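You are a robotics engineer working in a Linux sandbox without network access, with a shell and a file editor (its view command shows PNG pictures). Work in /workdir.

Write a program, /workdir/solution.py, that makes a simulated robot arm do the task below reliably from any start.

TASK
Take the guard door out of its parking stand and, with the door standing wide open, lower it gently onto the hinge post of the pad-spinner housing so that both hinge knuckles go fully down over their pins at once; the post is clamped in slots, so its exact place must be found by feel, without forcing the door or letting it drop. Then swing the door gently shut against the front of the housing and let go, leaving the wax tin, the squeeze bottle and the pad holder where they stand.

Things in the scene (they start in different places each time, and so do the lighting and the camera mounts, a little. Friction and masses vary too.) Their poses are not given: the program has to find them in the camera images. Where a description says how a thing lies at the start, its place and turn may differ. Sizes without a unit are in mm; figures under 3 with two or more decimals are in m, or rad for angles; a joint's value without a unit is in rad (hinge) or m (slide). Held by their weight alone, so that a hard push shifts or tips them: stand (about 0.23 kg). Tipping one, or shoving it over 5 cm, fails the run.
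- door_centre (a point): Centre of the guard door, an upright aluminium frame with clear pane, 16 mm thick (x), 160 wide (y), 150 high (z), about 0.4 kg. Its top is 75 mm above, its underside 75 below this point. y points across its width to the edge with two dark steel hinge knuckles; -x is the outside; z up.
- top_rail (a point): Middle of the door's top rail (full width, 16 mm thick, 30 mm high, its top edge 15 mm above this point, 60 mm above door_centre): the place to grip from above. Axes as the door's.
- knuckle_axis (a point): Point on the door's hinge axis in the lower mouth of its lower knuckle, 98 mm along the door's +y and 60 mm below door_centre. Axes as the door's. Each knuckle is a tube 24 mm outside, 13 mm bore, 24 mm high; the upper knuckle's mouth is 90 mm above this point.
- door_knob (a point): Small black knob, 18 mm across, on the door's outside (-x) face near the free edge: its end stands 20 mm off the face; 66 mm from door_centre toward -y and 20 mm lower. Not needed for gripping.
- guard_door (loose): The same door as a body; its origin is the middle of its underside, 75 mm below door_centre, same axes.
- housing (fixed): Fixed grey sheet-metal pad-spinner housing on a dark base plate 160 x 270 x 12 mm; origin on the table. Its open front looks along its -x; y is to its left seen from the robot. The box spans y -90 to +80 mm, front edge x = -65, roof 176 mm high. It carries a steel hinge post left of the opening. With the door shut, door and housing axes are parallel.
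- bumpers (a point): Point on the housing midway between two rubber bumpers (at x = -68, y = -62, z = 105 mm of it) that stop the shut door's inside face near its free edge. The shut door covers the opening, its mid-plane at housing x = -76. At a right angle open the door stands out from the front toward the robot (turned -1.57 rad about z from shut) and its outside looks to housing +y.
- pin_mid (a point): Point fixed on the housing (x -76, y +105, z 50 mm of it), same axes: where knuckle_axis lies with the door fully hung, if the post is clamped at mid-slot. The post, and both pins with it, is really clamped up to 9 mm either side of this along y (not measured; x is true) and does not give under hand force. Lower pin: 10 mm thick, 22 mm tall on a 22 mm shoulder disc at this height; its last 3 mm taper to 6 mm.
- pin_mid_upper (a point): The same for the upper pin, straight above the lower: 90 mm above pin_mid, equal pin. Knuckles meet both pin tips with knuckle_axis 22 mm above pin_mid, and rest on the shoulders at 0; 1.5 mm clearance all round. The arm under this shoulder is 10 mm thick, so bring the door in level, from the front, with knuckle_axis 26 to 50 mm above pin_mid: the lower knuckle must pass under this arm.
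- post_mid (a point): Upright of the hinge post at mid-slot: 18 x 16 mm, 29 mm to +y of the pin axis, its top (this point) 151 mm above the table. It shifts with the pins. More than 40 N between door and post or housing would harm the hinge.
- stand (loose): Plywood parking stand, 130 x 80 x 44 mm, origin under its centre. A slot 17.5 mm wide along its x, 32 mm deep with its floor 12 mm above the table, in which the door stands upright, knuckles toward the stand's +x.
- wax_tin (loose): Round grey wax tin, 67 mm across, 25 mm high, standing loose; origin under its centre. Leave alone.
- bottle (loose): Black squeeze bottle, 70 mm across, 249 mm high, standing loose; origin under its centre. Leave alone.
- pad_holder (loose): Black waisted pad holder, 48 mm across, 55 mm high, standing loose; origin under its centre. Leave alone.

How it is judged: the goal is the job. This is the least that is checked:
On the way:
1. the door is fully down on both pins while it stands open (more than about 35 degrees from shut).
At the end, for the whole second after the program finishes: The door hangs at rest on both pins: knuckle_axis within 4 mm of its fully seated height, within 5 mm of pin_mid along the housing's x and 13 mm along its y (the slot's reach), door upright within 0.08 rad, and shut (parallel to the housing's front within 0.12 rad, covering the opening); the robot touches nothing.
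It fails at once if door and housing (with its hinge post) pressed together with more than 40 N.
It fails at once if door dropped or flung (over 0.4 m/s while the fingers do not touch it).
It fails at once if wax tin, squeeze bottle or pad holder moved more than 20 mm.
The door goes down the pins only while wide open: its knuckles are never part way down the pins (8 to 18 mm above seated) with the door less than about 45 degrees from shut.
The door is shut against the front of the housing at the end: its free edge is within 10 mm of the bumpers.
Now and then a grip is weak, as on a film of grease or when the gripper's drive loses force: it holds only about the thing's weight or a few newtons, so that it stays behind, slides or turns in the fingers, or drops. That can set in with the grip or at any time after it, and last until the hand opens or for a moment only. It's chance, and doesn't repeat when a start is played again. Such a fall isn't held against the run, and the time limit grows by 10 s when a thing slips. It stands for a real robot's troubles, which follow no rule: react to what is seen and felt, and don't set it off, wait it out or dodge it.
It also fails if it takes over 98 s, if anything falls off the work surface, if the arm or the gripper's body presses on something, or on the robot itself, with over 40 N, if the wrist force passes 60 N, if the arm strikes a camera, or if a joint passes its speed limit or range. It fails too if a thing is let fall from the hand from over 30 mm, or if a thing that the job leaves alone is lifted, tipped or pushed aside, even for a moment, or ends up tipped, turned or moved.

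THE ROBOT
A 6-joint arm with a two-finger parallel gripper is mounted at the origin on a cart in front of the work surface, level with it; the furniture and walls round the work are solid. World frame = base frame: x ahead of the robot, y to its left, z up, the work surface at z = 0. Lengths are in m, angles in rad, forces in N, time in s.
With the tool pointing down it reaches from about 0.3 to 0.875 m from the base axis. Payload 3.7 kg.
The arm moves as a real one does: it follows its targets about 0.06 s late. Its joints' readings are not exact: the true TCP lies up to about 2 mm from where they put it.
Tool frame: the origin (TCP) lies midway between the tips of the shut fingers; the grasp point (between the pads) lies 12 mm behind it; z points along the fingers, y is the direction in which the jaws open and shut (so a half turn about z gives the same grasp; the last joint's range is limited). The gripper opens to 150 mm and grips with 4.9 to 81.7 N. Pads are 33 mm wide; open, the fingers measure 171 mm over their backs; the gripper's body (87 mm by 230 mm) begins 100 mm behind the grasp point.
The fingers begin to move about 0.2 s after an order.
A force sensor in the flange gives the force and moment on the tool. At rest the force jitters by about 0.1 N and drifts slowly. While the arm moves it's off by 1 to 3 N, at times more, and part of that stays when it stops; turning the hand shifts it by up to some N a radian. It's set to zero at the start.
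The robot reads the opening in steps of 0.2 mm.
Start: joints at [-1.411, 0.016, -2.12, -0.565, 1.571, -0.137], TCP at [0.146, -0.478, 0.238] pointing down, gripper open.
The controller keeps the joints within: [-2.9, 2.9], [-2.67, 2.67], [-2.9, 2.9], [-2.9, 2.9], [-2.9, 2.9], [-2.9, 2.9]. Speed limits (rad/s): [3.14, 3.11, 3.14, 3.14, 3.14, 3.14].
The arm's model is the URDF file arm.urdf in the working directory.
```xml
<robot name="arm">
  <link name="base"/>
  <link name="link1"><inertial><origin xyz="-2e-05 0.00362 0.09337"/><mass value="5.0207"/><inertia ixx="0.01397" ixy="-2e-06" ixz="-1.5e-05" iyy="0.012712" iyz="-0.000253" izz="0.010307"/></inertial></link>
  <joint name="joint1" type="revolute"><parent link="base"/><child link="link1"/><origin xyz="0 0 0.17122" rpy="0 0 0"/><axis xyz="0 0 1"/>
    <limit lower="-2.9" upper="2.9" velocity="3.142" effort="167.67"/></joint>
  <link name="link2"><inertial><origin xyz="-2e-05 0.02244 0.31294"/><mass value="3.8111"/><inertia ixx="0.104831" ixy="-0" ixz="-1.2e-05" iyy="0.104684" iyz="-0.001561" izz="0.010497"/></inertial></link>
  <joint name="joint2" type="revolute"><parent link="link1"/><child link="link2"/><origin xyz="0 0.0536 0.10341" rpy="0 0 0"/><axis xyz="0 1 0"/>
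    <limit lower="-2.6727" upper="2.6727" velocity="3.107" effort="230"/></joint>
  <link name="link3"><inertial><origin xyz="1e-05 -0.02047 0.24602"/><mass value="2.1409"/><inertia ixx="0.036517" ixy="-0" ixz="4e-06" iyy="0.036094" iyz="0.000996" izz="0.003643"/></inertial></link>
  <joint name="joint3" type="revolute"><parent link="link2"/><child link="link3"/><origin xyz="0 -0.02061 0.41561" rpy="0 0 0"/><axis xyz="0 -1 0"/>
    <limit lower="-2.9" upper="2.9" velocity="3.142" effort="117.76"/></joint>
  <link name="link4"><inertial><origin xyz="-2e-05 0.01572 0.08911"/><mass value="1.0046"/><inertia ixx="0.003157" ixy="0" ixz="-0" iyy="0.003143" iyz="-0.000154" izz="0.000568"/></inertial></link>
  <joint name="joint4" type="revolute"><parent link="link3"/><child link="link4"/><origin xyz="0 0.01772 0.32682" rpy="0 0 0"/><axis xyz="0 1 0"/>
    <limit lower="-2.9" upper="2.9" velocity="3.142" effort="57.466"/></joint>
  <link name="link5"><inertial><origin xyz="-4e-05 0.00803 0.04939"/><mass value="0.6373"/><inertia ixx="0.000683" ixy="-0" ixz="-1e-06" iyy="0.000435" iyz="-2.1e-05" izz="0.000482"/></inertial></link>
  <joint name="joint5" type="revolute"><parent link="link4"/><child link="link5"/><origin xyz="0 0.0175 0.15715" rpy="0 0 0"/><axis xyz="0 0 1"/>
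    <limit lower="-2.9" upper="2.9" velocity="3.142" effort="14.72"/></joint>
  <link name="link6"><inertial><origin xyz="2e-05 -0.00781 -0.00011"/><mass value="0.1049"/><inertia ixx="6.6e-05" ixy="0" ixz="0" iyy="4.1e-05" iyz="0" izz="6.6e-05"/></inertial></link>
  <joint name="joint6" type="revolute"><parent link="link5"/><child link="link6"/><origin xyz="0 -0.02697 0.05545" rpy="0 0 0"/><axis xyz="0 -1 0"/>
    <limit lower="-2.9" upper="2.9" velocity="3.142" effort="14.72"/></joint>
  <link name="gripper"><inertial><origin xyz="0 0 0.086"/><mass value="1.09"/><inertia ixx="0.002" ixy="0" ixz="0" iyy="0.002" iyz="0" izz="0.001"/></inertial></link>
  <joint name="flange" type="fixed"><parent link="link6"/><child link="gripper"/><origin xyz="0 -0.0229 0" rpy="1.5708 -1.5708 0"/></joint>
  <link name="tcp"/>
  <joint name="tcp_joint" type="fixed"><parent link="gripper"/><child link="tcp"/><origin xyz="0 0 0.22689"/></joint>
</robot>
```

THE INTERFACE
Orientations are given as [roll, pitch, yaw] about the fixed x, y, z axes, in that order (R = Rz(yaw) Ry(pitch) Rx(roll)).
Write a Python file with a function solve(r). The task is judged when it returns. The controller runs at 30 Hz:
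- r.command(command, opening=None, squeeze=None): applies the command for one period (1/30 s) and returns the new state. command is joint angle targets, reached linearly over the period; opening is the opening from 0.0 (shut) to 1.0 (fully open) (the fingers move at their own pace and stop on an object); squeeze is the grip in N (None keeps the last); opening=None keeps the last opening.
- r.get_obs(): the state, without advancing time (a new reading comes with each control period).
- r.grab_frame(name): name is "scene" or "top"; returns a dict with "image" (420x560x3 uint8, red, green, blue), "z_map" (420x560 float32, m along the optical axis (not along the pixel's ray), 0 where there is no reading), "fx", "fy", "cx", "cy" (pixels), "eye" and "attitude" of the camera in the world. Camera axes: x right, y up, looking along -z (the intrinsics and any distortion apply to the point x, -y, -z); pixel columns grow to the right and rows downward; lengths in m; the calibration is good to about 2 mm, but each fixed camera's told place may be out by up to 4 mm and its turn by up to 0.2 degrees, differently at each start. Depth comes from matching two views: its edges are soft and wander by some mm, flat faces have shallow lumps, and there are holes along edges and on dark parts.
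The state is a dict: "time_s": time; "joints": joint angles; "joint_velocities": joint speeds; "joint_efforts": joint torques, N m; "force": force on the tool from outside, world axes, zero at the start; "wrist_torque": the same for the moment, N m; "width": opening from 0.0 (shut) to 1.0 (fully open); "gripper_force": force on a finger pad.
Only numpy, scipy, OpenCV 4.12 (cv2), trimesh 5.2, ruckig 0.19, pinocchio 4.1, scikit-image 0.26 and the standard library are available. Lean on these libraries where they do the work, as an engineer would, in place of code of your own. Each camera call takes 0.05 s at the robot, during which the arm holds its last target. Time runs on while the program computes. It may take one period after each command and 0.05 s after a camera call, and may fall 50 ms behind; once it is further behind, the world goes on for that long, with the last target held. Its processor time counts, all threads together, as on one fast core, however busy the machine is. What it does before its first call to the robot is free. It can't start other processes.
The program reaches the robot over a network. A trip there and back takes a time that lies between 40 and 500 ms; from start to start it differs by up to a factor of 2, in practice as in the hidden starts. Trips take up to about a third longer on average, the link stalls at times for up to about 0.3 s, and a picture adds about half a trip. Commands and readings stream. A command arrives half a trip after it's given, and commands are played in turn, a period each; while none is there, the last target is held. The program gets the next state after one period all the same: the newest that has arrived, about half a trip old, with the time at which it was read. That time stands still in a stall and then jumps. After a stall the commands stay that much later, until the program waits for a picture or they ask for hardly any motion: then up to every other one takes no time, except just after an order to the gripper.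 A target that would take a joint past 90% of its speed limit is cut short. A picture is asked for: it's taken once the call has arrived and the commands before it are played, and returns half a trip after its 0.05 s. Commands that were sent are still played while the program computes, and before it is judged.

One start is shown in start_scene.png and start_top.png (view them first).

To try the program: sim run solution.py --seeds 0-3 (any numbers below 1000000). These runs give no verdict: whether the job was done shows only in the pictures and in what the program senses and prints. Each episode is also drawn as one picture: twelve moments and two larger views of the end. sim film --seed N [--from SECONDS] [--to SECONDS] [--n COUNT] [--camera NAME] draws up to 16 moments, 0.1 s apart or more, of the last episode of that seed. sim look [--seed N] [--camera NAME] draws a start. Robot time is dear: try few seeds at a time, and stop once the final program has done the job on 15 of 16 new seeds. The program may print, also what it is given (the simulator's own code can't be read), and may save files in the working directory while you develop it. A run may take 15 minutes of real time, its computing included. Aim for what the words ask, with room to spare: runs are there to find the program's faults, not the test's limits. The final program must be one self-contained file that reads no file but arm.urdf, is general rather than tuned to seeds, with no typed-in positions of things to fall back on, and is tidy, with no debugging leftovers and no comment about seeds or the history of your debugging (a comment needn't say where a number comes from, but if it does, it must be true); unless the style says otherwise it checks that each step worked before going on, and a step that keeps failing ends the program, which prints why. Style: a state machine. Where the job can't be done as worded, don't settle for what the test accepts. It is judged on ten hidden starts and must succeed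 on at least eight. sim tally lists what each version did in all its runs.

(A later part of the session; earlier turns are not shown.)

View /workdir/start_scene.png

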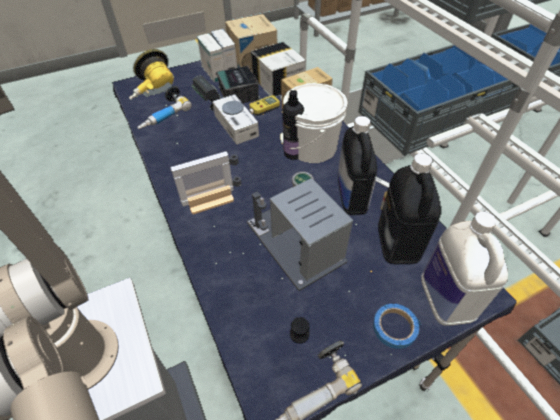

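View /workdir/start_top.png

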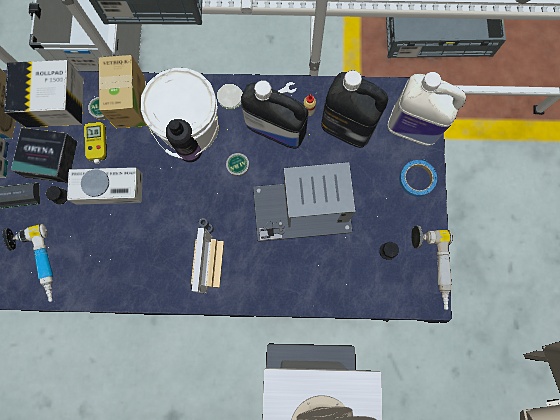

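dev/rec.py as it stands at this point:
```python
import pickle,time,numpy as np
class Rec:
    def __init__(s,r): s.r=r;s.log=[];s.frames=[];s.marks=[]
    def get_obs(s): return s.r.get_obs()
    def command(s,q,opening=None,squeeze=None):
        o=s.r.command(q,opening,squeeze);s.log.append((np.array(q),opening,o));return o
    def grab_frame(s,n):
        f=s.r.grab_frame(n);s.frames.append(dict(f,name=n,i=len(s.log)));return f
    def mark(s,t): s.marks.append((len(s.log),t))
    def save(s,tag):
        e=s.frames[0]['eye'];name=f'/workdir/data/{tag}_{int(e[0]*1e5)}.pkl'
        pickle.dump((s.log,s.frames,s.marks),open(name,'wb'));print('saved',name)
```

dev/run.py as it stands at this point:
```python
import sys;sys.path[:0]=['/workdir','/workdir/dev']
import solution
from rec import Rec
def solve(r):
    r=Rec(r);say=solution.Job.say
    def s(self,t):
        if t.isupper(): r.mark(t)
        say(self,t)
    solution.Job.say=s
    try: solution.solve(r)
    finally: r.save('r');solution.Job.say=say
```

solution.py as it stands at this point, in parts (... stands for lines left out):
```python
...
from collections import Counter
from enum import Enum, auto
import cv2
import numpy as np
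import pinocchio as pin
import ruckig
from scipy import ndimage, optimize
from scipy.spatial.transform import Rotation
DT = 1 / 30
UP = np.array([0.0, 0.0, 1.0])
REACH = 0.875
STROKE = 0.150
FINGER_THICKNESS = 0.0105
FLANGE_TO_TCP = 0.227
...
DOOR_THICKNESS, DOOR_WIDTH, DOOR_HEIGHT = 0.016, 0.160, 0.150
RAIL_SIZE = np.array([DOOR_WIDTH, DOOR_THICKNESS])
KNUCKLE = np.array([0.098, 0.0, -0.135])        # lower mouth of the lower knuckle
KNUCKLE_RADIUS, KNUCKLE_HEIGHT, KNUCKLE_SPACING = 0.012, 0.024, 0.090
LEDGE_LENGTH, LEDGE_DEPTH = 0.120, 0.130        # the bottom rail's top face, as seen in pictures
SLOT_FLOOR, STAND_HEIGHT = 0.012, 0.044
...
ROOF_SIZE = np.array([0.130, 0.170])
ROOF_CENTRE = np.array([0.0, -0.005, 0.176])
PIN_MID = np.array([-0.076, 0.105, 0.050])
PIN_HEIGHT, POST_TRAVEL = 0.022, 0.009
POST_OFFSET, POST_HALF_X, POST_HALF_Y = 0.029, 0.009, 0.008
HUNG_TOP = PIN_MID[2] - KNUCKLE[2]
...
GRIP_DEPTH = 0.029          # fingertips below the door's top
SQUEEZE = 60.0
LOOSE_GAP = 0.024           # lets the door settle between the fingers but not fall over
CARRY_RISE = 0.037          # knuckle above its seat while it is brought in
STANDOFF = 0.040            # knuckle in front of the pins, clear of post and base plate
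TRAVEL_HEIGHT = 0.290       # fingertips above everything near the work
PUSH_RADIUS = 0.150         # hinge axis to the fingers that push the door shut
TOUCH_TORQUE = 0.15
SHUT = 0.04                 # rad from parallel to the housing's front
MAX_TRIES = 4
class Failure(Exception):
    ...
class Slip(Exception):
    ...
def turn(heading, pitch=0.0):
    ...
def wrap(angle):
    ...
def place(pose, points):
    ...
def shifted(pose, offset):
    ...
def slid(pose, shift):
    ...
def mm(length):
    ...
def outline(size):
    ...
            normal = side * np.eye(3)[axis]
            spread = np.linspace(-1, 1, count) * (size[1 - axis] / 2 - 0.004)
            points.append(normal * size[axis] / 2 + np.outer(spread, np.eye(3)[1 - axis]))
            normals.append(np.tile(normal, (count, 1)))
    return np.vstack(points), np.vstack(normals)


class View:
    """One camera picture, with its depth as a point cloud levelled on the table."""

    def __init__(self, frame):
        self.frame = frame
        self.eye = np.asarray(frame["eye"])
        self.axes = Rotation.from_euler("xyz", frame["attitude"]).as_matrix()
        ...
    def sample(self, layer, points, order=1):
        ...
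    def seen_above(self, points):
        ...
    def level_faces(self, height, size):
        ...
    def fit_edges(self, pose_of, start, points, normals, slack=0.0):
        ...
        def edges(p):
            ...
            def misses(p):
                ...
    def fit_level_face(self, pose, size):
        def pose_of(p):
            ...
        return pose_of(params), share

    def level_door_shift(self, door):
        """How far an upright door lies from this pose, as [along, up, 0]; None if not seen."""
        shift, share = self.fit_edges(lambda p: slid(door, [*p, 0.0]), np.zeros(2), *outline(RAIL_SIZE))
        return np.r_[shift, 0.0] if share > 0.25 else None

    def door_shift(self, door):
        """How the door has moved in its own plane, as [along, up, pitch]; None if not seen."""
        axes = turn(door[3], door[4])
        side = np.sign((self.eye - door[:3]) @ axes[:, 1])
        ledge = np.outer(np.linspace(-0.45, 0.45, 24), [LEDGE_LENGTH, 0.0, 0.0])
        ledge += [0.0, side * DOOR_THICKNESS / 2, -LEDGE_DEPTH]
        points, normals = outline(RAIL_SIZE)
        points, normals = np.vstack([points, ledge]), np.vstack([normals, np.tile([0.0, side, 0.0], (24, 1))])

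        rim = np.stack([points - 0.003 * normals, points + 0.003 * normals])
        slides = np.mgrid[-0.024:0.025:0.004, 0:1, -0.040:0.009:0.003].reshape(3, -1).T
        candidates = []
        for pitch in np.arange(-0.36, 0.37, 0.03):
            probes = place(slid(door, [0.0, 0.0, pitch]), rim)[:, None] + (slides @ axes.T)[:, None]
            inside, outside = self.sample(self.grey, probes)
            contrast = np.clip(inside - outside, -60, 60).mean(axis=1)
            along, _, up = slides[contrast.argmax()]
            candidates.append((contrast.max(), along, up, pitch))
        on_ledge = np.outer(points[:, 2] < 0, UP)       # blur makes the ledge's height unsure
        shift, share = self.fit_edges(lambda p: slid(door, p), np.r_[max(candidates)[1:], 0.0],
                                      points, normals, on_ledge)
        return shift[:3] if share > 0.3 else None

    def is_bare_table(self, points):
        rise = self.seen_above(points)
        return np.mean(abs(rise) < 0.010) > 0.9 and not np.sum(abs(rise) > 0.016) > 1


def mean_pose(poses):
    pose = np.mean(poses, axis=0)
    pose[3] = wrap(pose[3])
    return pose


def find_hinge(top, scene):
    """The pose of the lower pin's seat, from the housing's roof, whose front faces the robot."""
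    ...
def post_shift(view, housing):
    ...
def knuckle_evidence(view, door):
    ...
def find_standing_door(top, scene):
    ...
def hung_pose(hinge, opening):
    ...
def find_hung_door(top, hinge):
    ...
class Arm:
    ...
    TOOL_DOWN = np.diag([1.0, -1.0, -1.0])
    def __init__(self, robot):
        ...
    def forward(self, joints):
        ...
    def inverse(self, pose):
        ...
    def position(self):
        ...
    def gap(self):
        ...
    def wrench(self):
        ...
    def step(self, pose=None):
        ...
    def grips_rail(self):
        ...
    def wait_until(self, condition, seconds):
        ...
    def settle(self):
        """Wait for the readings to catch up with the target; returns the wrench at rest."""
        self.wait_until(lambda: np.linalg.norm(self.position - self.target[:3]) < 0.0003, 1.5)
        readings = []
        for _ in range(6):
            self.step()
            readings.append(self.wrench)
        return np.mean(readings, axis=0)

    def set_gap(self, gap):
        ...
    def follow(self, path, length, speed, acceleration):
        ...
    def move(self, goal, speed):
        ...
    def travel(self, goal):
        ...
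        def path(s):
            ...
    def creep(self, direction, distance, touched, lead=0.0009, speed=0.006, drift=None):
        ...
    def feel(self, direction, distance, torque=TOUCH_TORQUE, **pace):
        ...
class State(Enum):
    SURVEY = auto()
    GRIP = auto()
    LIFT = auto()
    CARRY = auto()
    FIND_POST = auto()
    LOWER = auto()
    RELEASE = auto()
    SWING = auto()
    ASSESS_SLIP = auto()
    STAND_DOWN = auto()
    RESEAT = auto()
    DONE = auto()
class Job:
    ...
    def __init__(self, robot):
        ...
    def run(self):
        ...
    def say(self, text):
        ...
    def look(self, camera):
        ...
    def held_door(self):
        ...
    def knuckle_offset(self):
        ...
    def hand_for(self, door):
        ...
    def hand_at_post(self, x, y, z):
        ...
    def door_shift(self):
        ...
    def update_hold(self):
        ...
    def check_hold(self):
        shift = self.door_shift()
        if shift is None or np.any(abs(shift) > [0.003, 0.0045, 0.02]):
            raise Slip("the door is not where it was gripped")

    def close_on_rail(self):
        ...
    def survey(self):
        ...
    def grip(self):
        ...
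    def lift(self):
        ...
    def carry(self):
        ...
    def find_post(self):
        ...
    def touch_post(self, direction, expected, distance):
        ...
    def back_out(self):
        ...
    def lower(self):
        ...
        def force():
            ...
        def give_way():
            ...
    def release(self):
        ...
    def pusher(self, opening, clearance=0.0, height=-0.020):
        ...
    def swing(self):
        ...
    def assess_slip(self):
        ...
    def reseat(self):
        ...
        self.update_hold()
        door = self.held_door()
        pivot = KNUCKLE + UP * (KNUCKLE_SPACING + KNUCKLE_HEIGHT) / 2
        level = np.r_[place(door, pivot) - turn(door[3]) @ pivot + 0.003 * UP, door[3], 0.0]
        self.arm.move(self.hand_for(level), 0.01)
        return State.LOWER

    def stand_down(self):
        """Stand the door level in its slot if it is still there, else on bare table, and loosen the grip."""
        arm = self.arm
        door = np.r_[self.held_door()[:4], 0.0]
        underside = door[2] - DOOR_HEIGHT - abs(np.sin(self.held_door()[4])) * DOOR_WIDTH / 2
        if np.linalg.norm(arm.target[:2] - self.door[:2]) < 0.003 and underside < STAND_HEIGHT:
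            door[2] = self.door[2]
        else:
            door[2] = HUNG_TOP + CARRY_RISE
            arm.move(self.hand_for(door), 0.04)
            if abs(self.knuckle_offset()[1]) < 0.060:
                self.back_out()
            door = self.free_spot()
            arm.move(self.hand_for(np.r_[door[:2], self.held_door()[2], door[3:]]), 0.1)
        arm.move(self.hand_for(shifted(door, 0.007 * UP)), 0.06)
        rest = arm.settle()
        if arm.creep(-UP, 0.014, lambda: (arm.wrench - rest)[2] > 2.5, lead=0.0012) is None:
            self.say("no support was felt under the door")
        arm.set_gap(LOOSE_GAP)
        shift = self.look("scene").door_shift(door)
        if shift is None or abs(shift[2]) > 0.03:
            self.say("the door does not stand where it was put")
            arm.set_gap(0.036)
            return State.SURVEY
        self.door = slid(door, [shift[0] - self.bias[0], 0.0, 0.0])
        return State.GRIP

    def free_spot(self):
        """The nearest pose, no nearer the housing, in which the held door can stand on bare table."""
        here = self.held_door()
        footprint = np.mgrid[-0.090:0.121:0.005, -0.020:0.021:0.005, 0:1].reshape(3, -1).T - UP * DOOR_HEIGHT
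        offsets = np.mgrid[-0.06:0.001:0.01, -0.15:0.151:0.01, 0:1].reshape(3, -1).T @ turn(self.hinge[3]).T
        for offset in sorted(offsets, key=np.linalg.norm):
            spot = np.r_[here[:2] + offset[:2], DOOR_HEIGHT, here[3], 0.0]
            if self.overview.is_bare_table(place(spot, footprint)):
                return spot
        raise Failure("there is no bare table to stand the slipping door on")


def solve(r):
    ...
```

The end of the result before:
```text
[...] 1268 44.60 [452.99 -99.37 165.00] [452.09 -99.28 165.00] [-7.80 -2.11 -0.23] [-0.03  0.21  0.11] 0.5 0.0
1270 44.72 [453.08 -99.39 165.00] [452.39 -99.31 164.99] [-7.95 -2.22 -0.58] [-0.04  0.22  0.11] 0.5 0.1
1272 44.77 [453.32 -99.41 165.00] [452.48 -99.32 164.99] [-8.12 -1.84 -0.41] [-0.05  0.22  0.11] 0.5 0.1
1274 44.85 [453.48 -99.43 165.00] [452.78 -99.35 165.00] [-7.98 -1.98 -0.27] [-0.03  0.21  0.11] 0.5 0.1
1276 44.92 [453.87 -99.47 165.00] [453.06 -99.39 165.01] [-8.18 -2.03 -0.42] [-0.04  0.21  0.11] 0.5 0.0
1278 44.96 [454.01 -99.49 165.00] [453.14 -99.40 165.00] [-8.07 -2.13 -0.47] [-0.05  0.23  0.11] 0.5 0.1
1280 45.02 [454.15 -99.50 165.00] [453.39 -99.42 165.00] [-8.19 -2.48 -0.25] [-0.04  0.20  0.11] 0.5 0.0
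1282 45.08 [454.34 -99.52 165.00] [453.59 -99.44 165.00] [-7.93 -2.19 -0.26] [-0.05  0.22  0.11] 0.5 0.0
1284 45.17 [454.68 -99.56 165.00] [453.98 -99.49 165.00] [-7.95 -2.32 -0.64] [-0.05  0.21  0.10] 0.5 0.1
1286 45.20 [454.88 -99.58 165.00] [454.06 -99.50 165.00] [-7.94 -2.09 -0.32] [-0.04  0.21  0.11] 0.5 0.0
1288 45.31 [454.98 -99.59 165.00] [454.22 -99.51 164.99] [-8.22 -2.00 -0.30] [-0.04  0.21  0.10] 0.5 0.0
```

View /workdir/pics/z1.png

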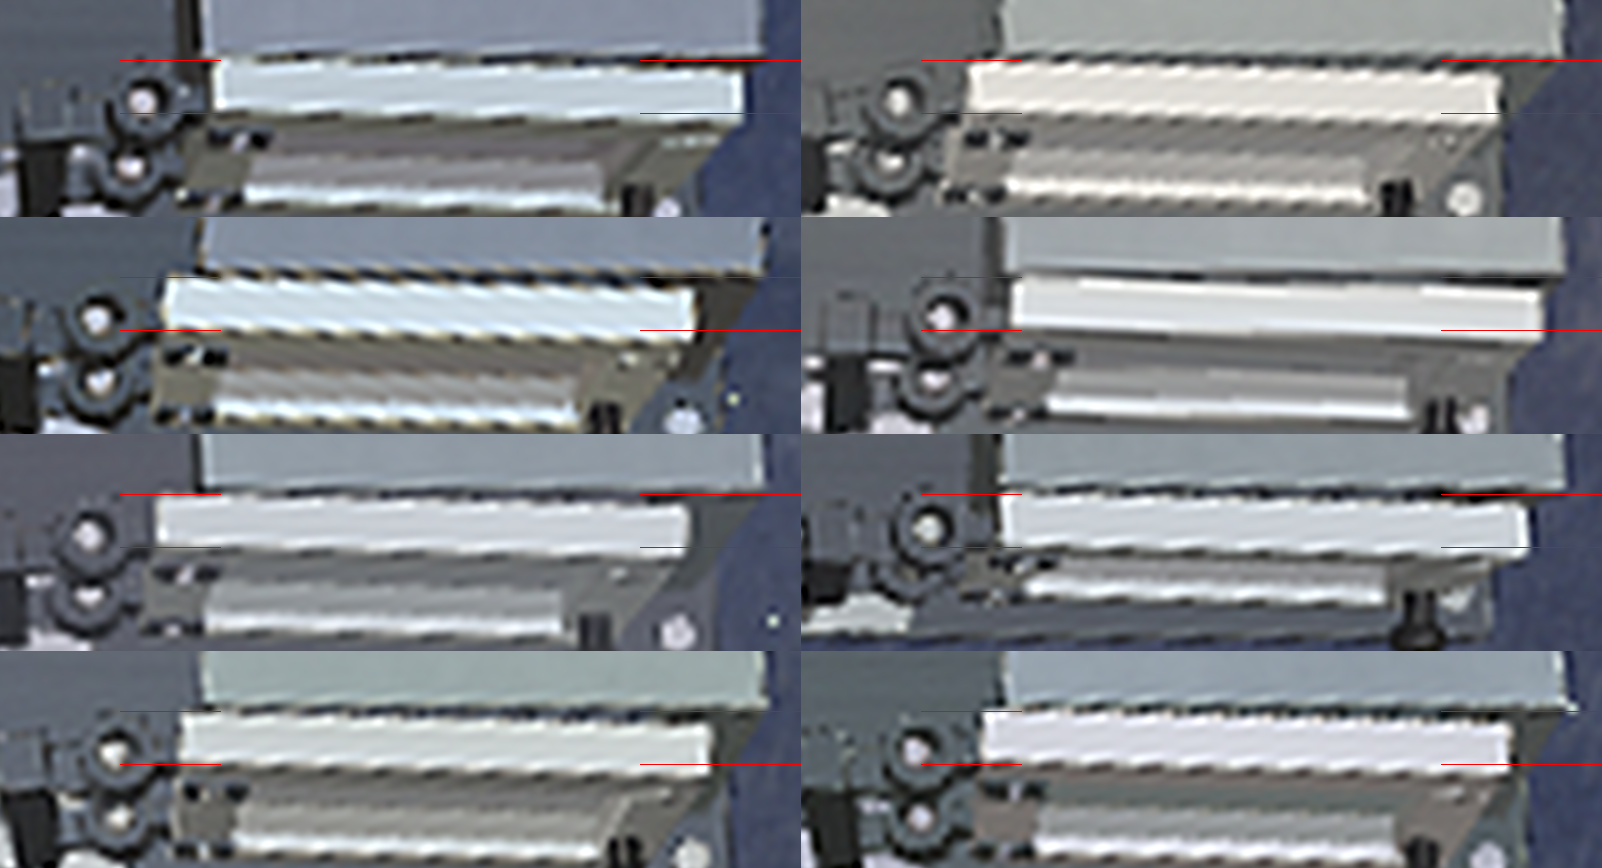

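```bash
cd /workdir; python - <<'E'
exec(open('dev/ed.py').read())
between('        ledge = np.outer(np.linspace(-0.45','        rim = ','''        points, normals = door_edges(side)
''')
rep('''class View:''','''def door_edges(side):
    """Edge points and normals of the door's top and of the ledge on one side (+1 or -1) of its pane.

    The ledge has the door itself behind it, so it shows against any background.
    """
    top, top_normals = outline(RAIL_SIZE)
    brink = [(x * LEDGE_LENGTH, DOOR_THICKNESS / 2, 0.0, 1.0) for x in np.linspace(-0.45, 0.45, 24)]
    ends = [(end * LEDGE_LENGTH / 2, y, end, 0.0) for end in (-1, 1) for y in np.linspace(0.003, 0.006, 8)]
    x, y, out_x, out_y = np.transpose(brink + ends)
    ledge = np.c_[x, side * y, np.full(len(x), -LEDGE_DEPTH)]
    return np.vstack([top, ledge]), np.vstack([top_normals, np.c_[out_x, side * out_y, 0 * x]])


class View:''')
save()
E
cat > dev/tv.py <<'E'
import sys;sys.path[:0]=['/workdir']
from solution import *
import pickle,glob,time
np.set_printoptions(precision=4,suppress=True)
for p in sys.argv[1:]:
  log,fr,m=pickle.load(open(p,'rb'));print(p,end=' ')
  class R:
    def get_obs(s): return log[0][2]
  A=Arm(R())
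  for k,f in enumerate([f for f in fr[2:] if f['name']=='scene'][:-1]):
        M=A.forward(log[f['i']-1][0]);pose=np.r_[M.translation+UP*.029,np.arctan2(*M.rotation[1::-1,0]),0];t=time.time();v=View(f)
        if k==0:b=v.level_door_shift(pose)
        else:
            s=v.door_shift(pose);print(s if s is None else mm(s-b),end=' ')
  print()
E
OMP_NUM_THREADS=1 python dev/tv.py data/r_*.pkl
cat > dev/e2.py <<'E'
import sys;sys.path[:0]=['/workdir','/workdir/dev']
import solution,numpy as np
from solution import *
from rec import Rec
class J(Job):
    def release(self):
        a=self.arm;a.move(shifted(a.target,.005*UP),.01);c=a.target.copy();R=turn(self.hinge[3])
        for d in (R[:,0],-R[:,0],R[:,1],-R[:,1]):
            p=a.feel(d,.005,lead=.0004);print('clearance',None if p is None else mm((p-c[:3])@d));a.move(c,.01)
        a.move(shifted(a.target,-.0045*UP),.005)
        return super().release()
    def swing(self):
        a=self.arm;feel=a.feel
        def f(*x,**k):
            p=feel(*x,**k);self.look('scene');return p
        a.feel=f;s=super().swing();a.settle();self.look('scene');return s
def solve(r):
    r=Rec(r)
    try: J(r).run()
    finally: r.save('e2')
E
sim run dev/e2.py --seeds 9
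```

```text
data/r_31057.pkl [-0.3 -0.2  3.7] [ 0.9  0.  -5.2] [ 0.7  0.  -1. ] [ 0.6 -2.9 -7. ] [ -0.8   0.5 -11.2] [ 0.5 -0.5  0.7] [ 0.6 -0.4 -0.8] [-0.4 -1.3 -7. ] [ -1.1   0.3 -10.7] [ 0.2 -0.4  0.4] [-24.2   0.2 -15.6] [ -1.3  -0.5 -12. ] [ -1.2   0.4 -12.1] [-23.3   0.3 -14.6] [-0.1 -0.2 -0.2] 
data/r_31501.pkl [-0.8 -0.1 -2.5] [-0.3 -0.2 -3.4] [ -0.5   0.1 -11.3] [ 0.6 -0.4 -4.1] 
data/r_31530.pkl [ 0.2 -0.1  2.1] [ -0.8  -1.7 -14.7] [ -0.5  -1.7 -16. ] [ -0.2  -1.8 -19.4] 
data/r_32379.pkl [  1.1  -0.  -15.8] [ 0.6 -0.2 -8.8] [ 0.6  0.3 -5. ] [  0.6   1.1 -17.8] 
data/r_32530.pkl [ 0.2 -0.3 -7.3] [ 0.3 -1.2  3.1] [-0.8 -0.7 -4.5] [-0.2 -0.6 -6.7] 
data/r_33853.pkl [ 0.4 -0.5  1. ] [-0.2 -1.4  1.8] [-0.4 -2.1  0.5] [-0.6 -1.8 -1.3] [ -3.2  -5.3 -25.8] 
data/r_34078.pkl [-0.4  0.   5.9] [-0.2  7.2  7.2] [-0.4 -0.1  3.5] [ 0.2 -0.  -5.6] [-0.2 -0.2 -8.5] [-0.5  0.2 -9.8] [ -0.1   0.2 -14.9] 
data/r_34200.pkl [-0.   0.2 -2.6] [-0.1 -0.2  2.7] [-0.3 -0.6 -1.2] [-0.2 -0.2 -3.4] 
data/r_34225.pkl [  0.7   0.6 -17.7] [ 2.  -2.1 -9.3] [ 1.5 -1.7 -1.3] [ 1.3 -1.7 -7.7] 
seed 9: ran (57.19 s, 0.38 s of it while the program computed)
  peaks (forces smoothed over 0.04 s; joint_speed as a share of its limit): {'wrist_N': 10.51, 'joint_speed': 0.35}
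  printed:
      0.0 s  SURVEY
      0.5 s  door [ 0.3969  0.301   0.162  -0.1441  0.    ] hinge [0.5915 0.1206 0.05   0.1107 0.    ]
      3.7 s  GRIP
      6.8 s  bias [-0.00350941  0.00241468  0.        ]
      6.8 s  LIFT
      8.8 s  in hand [-0.3 -0.2  4.1]
      8.8 s  CARRY
     11.2 s  in hand [ 1.1 -0.1 -4.2]
     11.2 s  FIND_POST
     14.6 s  post felt 0.5 mm beyond the estimate
     20.1 s  post felt 0.0 mm beyond the estimate
     21.5 s  in hand [ 0.2  0.7 -8.9]
     21.5 s  LOWER
     30.2 s  contact [0.1 0.  0. ] [-2.44948414 -1.00252879  4.46872422]
     30.6 s  in hand [ -0.6   1.2 -15.8]
     30.6 s  RELEASE
    clearance 0.2
    clearance 1.5
    clearance 0.3
    clearance 0.4
     39.7 s  SWING
     49.7 s  bumpers felt -2.1
     51.4 s  SURVEY
     55.8 s  the door hangs 1.5 degrees open
    saved /workdir/data/e2_31057.pkl
seed 9 drawn, picture: /workdir/pics/film_16_9.png
1 run
```

```bash
cd /workdir; cat > dev/rub.py <<'E'
import sys;sys.path[:0]=['/workdir']
from solution import *
import pickle
np.set_printoptions(precision=2,suppress=True,linewidth=200,floatmode='fixed')
for p in sys.argv[1:]:
  log,fr,m=pickle.load(open(p,'rb'))
  class R:
    def get_obs(s): return log[0][2]
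  A=Arm(R());mk={t:i for i,t in m}
  if 'RELEASE' not in mk: continue
  L=log[mk['LOWER']+5:mk['RELEASE']];Z=np.array([A.forward(l[2]['joints']).translation[2] for l in L]);Z-=Z[-1]
  Rr=A.forward(L[0][0]).rotation@Arm.TOOL_DOWN;T=np.array([l[2]['wrist_torque'] for l in L])@Rr;T-=T[:15].mean(0)
  F=np.array([l[2]['force'][2] for l in L]);F-=F[:15].mean()
  print(p,*[ (np.r_[-T[abs(Z-z)<.001,1].mean(),T[abs(Z-z)<.001,0].mean()]/.3) for z in(.018,.013,.008,.002)],'Fz noise %.2f %.2f'%(F[Z>.002].min(),F[Z>.002].max()))
E
python dev/rub.py data/r_*.pkl
python - <<'E'
import sys;sys.path[:0]=['/workdir']
import pickle,cv2,numpy as np
log,fr,m=pickle.load(open('/workdir/data/e2_31057.pkl','rb'))
S=[f for f in fr if f['name']=='scene'][-3:]
ims=[cv2.resize(f['image'][200:310,230:340,::-1],None,fx=6,fy=6,interpolation=cv2.INTER_CUBIC) for f in S]
cv2.imwrite('/workdir/pics/z1.png',np.hstack(ims))
E
```

View /workdir/pics/z1.png

```text
data/r_31501.pkl [-0.05  0.00] [-0.01 -0.03] [-0.02 -0.05] [ 0.04 -0.00] Fz noise -0.31 0.97
data/r_31530.pkl [-0.01 -0.01] [-0.00  0.00] [-0.02  0.01] [-0.01  0.01] Fz noise -0.42 0.83
data/r_32379.pkl [-0.01 -0.02] [-0.02 -0.01] [-0.03 -0.01] [-0.00 -0.02] Fz noise -0.94 0.76
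data/r_32530.pkl [0.01 0.03] [-0.00  0.01] [-0.00  0.01] [0.00 0.01] Fz noise -0.92 0.70
data/r_33853.pkl [-0.02 -0.02] [ 0.01 -0.03] [ 0.01 -0.01] [ 0.01 -0.02] Fz noise -0.55 0.98
data/r_34078.pkl [-0.01 -0.02] [-0.00 -0.03] [ 0.01 -0.02] [ 0.00 -0.01] Fz noise -0.61 0.70
data/r_34200.pkl [ 0.03 -0.02] [ 0.01 -0.01] [-0.03 -0.01] [ 0.01 -0.01] Fz noise -0.48 1.00
data/r_34225.pkl [-0.01 -0.01] [ 0.01 -0.05] [ 0.00 -0.00] [0.01 0.02] Fz noise -0.73 0.96
```

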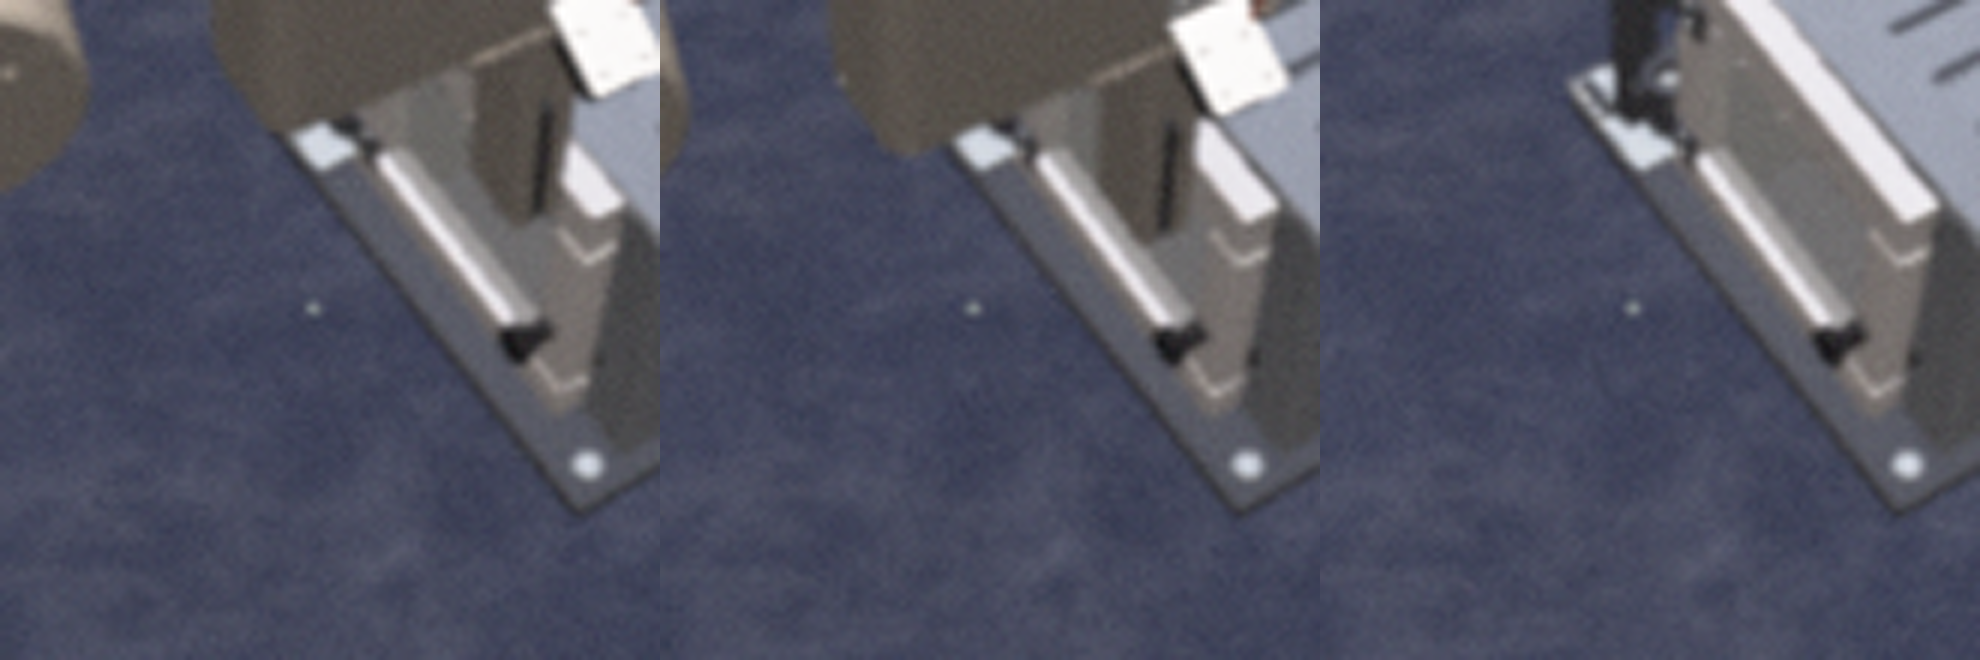

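```bash
cd /workdir; python - <<'E'
exec(open('dev/ed.py').read())
between('def door_edges','class View:','''def door_edges(side):
    """The long edges of the door's top and of the ledge on one side (+1 or -1), with their normals."""
    points, normals = outline(RAIL_SIZE)
    long = normals[:, 1] != 0
    ledge = np.outer(np.linspace(-0.45, 0.45, 30), [LEDGE_LENGTH, 0.0, 0.0])
    ledge += [0.0, side * DOOR_THICKNESS / 2, -LEDGE_DEPTH]
    return np.vstack([points[long], ledge]), np.vstack([normals[long], np.tile([0.0, side, 0.0], (30, 1))])


''')
between('    def door_shift(self, door)','    def is_bare_table','''    def door_shift(self, door):
        """How the door has moved in its own plane, as [along, up, pitch]; None if not seen."""
        axes = turn(door[3], door[4])
        side = np.sign((self.eye - door[:3]) @ axes[:, 1])
        points, normals = door_edges(side)
        rim = np.stack([points - 0.003 * normals, points + 0.003 * normals])
        rises = np.arange(-0.040, 0.009, 0.002)
        candidates = []
        for pitch in np.arange(-0.36, 0.37, 0.02):
            probes = place(slid(door, [0.0, 0.0, pitch]), rim)[:, None] + np.outer(rises, axes[:, 2])[:, None]
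            inside, outside = self.sample(self.grey, probes)
            contrast = np.clip(inside - outside, -60, 60).mean(axis=1)
            candidates.append((contrast.max(), rises[contrast.argmax()], pitch, 0.0))
        on_ledge = np.outer(points[:, 2] < 0, UP)       # blur makes the ledge's height unsure
        (up, pitch, ledge_rise), share = self.fit_edges(
            lambda p: slid(door, [0.0, p[0], p[1]]), np.array(max(candidates)[1:]), points, normals, on_ledge)
        if share < 0.3:
            return None
        along = self.ledge_shift(shifted(slid(door, [0.0, up, pitch]), ledge_rise * UP), side)
        return np.array([along * np.cos(pitch), up - along * np.sin(pitch), pitch])

    def ledge_shift(self, door, side):
        """How far along the door is, by the free end of its ledge, which has the frame behind it."""
        xs = np.arange(-0.005, -0.110, -0.0005)
        ledge, face = (self.sample(self.grey, place(door, np.outer(xs, [1.0, 0.0, 0.0]) + [0.0, side * y, z]))
                       for y, z in ((0.005, -LEDGE_DEPTH), (DOOR_THICKNESS / 2, -LEDGE_DEPTH - 0.010)))
        bright, dull = np.median(ledge[:30]), np.median(face[:30])
        beyond = np.flatnonzero(ledge < (bright + dull) / 2)
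        return xs[beyond[0]] + LEDGE_LENGTH / 2 if bright > 1.15 * dull and len(beyond) else 0.0

''')
rep('[0.003, 0.0045, 0.02]','[0.005, 0.0045, 0.02]')
between('    def stand_down(self)','    def free_spot','''    def stand_down(self):
        """Put the door back if it is still in its slot, else stand it on bare table; loosen the grip."""
        arm = self.arm
        held = self.held_door()
        underside = held[2] - DOOR_HEIGHT - abs(np.sin(held[4])) * DOOR_WIDTH / 2
        put_back = np.linalg.norm(arm.target[:2] - self.door[:2]) < 0.003 and underside < STAND_HEIGHT
        if put_back:
            standing = shifted(arm.target, (self.door[2] - DOOR_HEIGHT - underside) * UP)
        else:
            arm.move(self.hand_for(np.r_[held[:2], HUNG_TOP + CARRY_RISE, held[3], 0.0]), 0.04)
            if abs(self.knuckle_offset()[1]) < 0.060:
                self.back_out()
            self.door = self.free_spot()
            standing = self.hand_for(self.door)
            arm.move(np.r_[standing[:2], arm.target[2:]], 0.1)
        height = min(0.006, arm.target[2] - standing[2])
        arm.move(shifted(standing, height * UP), 0.08)
        rest = arm.settle()
        arm.creep(-UP, height + 0.004, lambda: (arm.wrench - rest)[2] > 2.5, lead=0.0012)
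        arm.set_gap(LOOSE_GAP)
        if put_back:
            return State.GRIP
        shift = self.look("scene").door_shift(self.door)
        if shift is None or abs(shift[2]) > 0.04:
            self.say("the door does not stand where it was put")
            arm.set_gap(0.036)
            return State.SURVEY
        self.door = slid(self.door, [shift[0] - self.bias[0], 0.0, 0.0])
        return State.GRIP

''')
rep('''np.linalg.norm(self.position - self.target[:3]) < 0.0003, 1.5)''','''np.linalg.norm(self.position - self.target[:3]) < 0.0006, 1.5)''')
save()
E
OMP_NUM_THREADS=1 python dev/tv.py data/r_*.pkl data/e2*
cat > dev/inj.py <<'E'
import sys;sys.path[:0]=['/workdir','/workdir/dev']
import solution,json
from rec import Rec
class Inj(Rec):
    n=None;done=False
    def command(s,q,opening=None,squeeze=None):
        if s.n is not None:
            s.n+=1
            if s.plan[1]<=s.n<s.plan[1]+s.plan[2]: opening=s.plan[3]/150
        return super().command(q,opening,squeeze)
def solve(r):
    r=Inj(r);say=solution.Job.say
    def s(self,t):
        if t.isupper():
            r.mark(t)
            if r.frames and r.n is None:
                r.plan=json.load(open('/workdir/dev/plan.json'))[str(int(r.frames[0]['eye'][0]*1e5))]
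                if t==r.plan[0]: r.n=0;print('PLAN',r.plan)
        say(self,t)
    solution.Job.say=s
    try: solution.solve(r)
    finally: r.save('i');solution.Job.say=say
E
echo '{"34225":["CARRY",45,15,16.6],"31501":["FIND_POST",60,15,16.6],"32379":["FIND_POST",250,15,16.6],"34200":["LOWER",110,15,16.6]}' > dev/plan.json
sim run dev/inj.py --seeds 4-7
```

```text
data/r_31057.pkl [-3.5 -0.2 -2. ] [-3.  -0.4  0.2] [-2.5 -0.1 -0.6] [-0.5 -2.9 -2.3] [-3.   0.3 -4.1] [-2.  -0.2 -5.8] [-3.  -0.2 -5.2] [-2.5 -1.8 -2. ] [-3.  -0.  -3.4] [-2.5 -0.1 -6.2] [-5.  -0.1 -6. ] [-15.5  -2.4   0. ] [-2.5 -0.  -1.9] [-4.  -0.2 -4.8] [-4.   0.  -6.2] 
data/r_31501.pkl [-3.9  1.4  0. ] [-1.9 -0.3  0. ] [-3.9 -0.1 -4.6] [-1.9 -0.4 -2.7] 
data/r_31530.pkl [ -5.1  -0.7 -10.2] [-2.6 -2.2  0.1] [-1.6 -2.4  0.5] [-2.1 -2.3 -7.4] 
data/r_32379.pkl [-0.1  0.  -7.2] [-3.6 -0.2 -6.4] [-3.6  0.4 -6.9] [-0.6  0.6 -4.8] 
data/r_32530.pkl [-1.3 -0.3 -1.6] [-1.8 -1.2 -1.1] [-1.8 -0.8 -3.1] [-0.8 -0.6 -3.2] 
data/r_33853.pkl [-0.1 -0.9 10.6] [-2.1 -1.5  2.7] [-1.6 -2.2  3.5] [-2.1 -1.8 -0.2] [ -4.6  -5.3 -23.6] 
data/r_34078.pkl [-3.5 -0.1 -4.1] [-3.5  7.1 -4. ] [-4.  -0.2 -6. ] [-5.5 -0.  -4.2] [-2.  -0.6 -3.5] [-2.   0.1 -8.6] [-2.  -0.2 -8.5] 
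data/r_34200.pkl [-3.2  0.2  4.8] [-3.2 -0.3  1.8] [-2.2 -0.7  3.4] [-2.2 -0.3 -1.5] 
data/r_34225.pkl [-0.9 -0.2  4.8] [-0.9 -2.1 -1.3] [ 0.1 -1.7  1. ] [ 0.1 -1.8 -3. ] 
data/e2_31057.pkl [-3.5 -0.2 -2.1] [-3.5 -0.4 -0.1] [-2.5  0.5  1.2] [-1.   0.5 -5. ] [ 12.9 -37.6 169.3] [ -4.4  -9.7 169. ] 
seed 4: ran (22.72 s, 0.22 s of it while the program computed)
  peaks (forces smoothed over 0.04 s; joint_speed as a share of its limit): {'wrist_N': 4.57, 'joint_speed': 0.35}
  printed:
      0.0 s  SURVEY
      0.5 s  door [0.394  0.3313 0.162  0.4131 0.    ] hinge [ 0.6258  0.0896  0.05   -0.1687  0.    ]
      3.8 s  GRIP
      7.0 s  bias [-0.00213381 -0.00054815  0.        ]
      7.0 s  LIFT
      8.8 s  in hand [-1.9 -0.   5.5]
    PLAN ['CARRY', 45, 15, 16.6]
      8.8 s  CARRY
     10.7 s  slip: gap 16.0 mm, grip 1 N
     10.7 s  ASSESS_SLIP
     11.0 s  in hand None
     11.0 s  STAND_DOWN
     15.9 s  the door does not stand where it was put
     16.3 s  SURVEY
     20.2 s  the door neither stands upright nor hangs on the pins
     20.2 s  SURVEY
     20.8 s  the door neither stands upright nor hangs on the pins
     20.8 s  SURVEY
     21.3 s  the door neither stands upright nor hangs on the pins
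    Stopped: SURVEY keeps failing
    saved /workdir/data/i_34225.pkl
seed 5: stopped at 17.07 s: the force at the wrist passed 60 N (17.07 s, 0.08 s of it while the program computed)
  peaks (forces smoothed over 0.04 s; joint_speed as a share of its limit): {'wrist_N': 62.04, 'joint_speed': 0.37}
  printed:
      0.0 s  SURVEY
      0.8 s  door [ 0.5176  0.1857  0.162  -0.4962  0.    ] hinge [ 0.5965  0.0324  0.05   -0.0864  0.    ]
      3.8 s  GRIP
      7.0 s  bias [-0.00033316 -0.00148502  0.        ]
      7.0 s  LIFT
      9.2 s  in hand [-3.7  1.5  0. ]
      9.2 s  CARRY
     12.2 s  in hand [-2.7 -0.1 -1.8]
    PLAN ['FIND_POST', 60, 15, 16.6]
     12.2 s  FIND_POST
     14.6 s  slip: gap 16.0 mm, grip 4 N
     14.6 s  ASSESS_SLIP
     15.1 s  in hand None
     15.1 s  STAND_DOWN
    saved /workdir/data/i_31501.pkl
seed 6: ran (28.59 s, 0.25 s of it while the program computed)
  peaks (forces smoothed over 0.04 s; joint_speed as a share of its limit): {'wrist_N': 4.89, 'joint_speed': 0.35}
  printed:
      0.0 s  SURVEY
      0.7 s  door [0.4308 0.298  0.162  0.4359 0.    ] hinge [ 0.5869  0.0835  0.05   -0.049   0.    ]
      3.8 s  GRIP
      7.1 s  bias [-0.00101469  0.00475704  0.        ]
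      7.1 s  LIFT
      9.2 s  in hand [ 0.5 -0.  -4.3]
      9.2 s  CARRY
     11.8 s  in hand [-3.5 -0.2 -5.9]
    PLAN ['FIND_POST', 250, 15, 16.6]
     11.8 s  FIND_POST
     15.7 s  post felt 0.4 mm beyond the estimate
     20.7 s  slip: gap 16.0 mm, grip 20 N
     20.7 s  ASSESS_SLIP
     21.2 s  in hand [  1.  -59.  -33.9]
     21.2 s  the door has left the fingers
     21.8 s  SURVEY
     25.4 s  the door neither stands upright nor hangs on the pins
     25.4 s  SURVEY
     26.2 s  the door neither stands upright nor hangs on the pins
     26.2 s  SURVEY
     27.1 s  the door neither stands upright nor hangs on the pins
    Stopped: SURVEY keeps failing
    saved /workdir/data/i_32379.pkl
seed 7: ran (54.37 s, 0.05 s of it while the program computed)
  peaks (forces smoothed over 0.04 s; joint_speed as a share of its limit): {'wrist_N': 11.93, 'joint_speed': 0.35}
  printed:
      0.0 s  SURVEY
      0.5 s  door [ 0.4948  0.2817  0.162  -0.03    0.    ] hinge [ 0.4887  0.0443  0.05   -0.1098  0.    ]
      3.6 s  GRIP
      6.6 s  bias [ 0.00123451 -0.00115879  0.        ]
      6.6 s  LIFT
      8.6 s  in hand [-2.7  0.2  4.3]
      8.6 s  CARRY
     12.7 s  in hand [-3.2  1.2  0. ]
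     12.7 s  FIND_POST
     16.0 s  post felt 0.8 mm beyond the estimate
     22.5 s  post felt 1.5 mm beyond the estimate
     23.9 s  in hand [-1.2 -0.7  3.2]
    PLAN ['LOWER', 110, 15, 16.6]
     23.9 s  LOWER
     27.9 s  slip: gap 16.2 mm, grip 0 N
     27.9 s  ASSESS_SLIP
     28.3 s  in hand [ -4.7 -17.  -27.6]
     28.8 s  RESEAT
     30.8 s  in hand [ -4.7  -2.5 -28.1]
     31.8 s  LOWER
     34.5 s  contact [-2.3  0.3 -0.2] [-0.93174748  0.05403865  3.68454075]
     34.9 s  in hand [-0.2 -0.2 -4.5]
     34.9 s  RELEASE
     36.4 s  SWING
     47.7 s  bumpers felt 2.0
     48.7 s  SURVEY
     52.9 s  the door hangs 0.9 degrees open
    The door hangs on both pins and is shut.
    saved /workdir/data/i_34200.pkl
seed 4 drawn, picture: /workdir/pics/film_20_4.png
seed 5 drawn, picture: /workdir/pics/film_20_5.png
seed 6 drawn, picture: /workdir/pics/film_20_6.png
seed 7 drawn, picture: /workdir/pics/film_20_7.png
4 run
```

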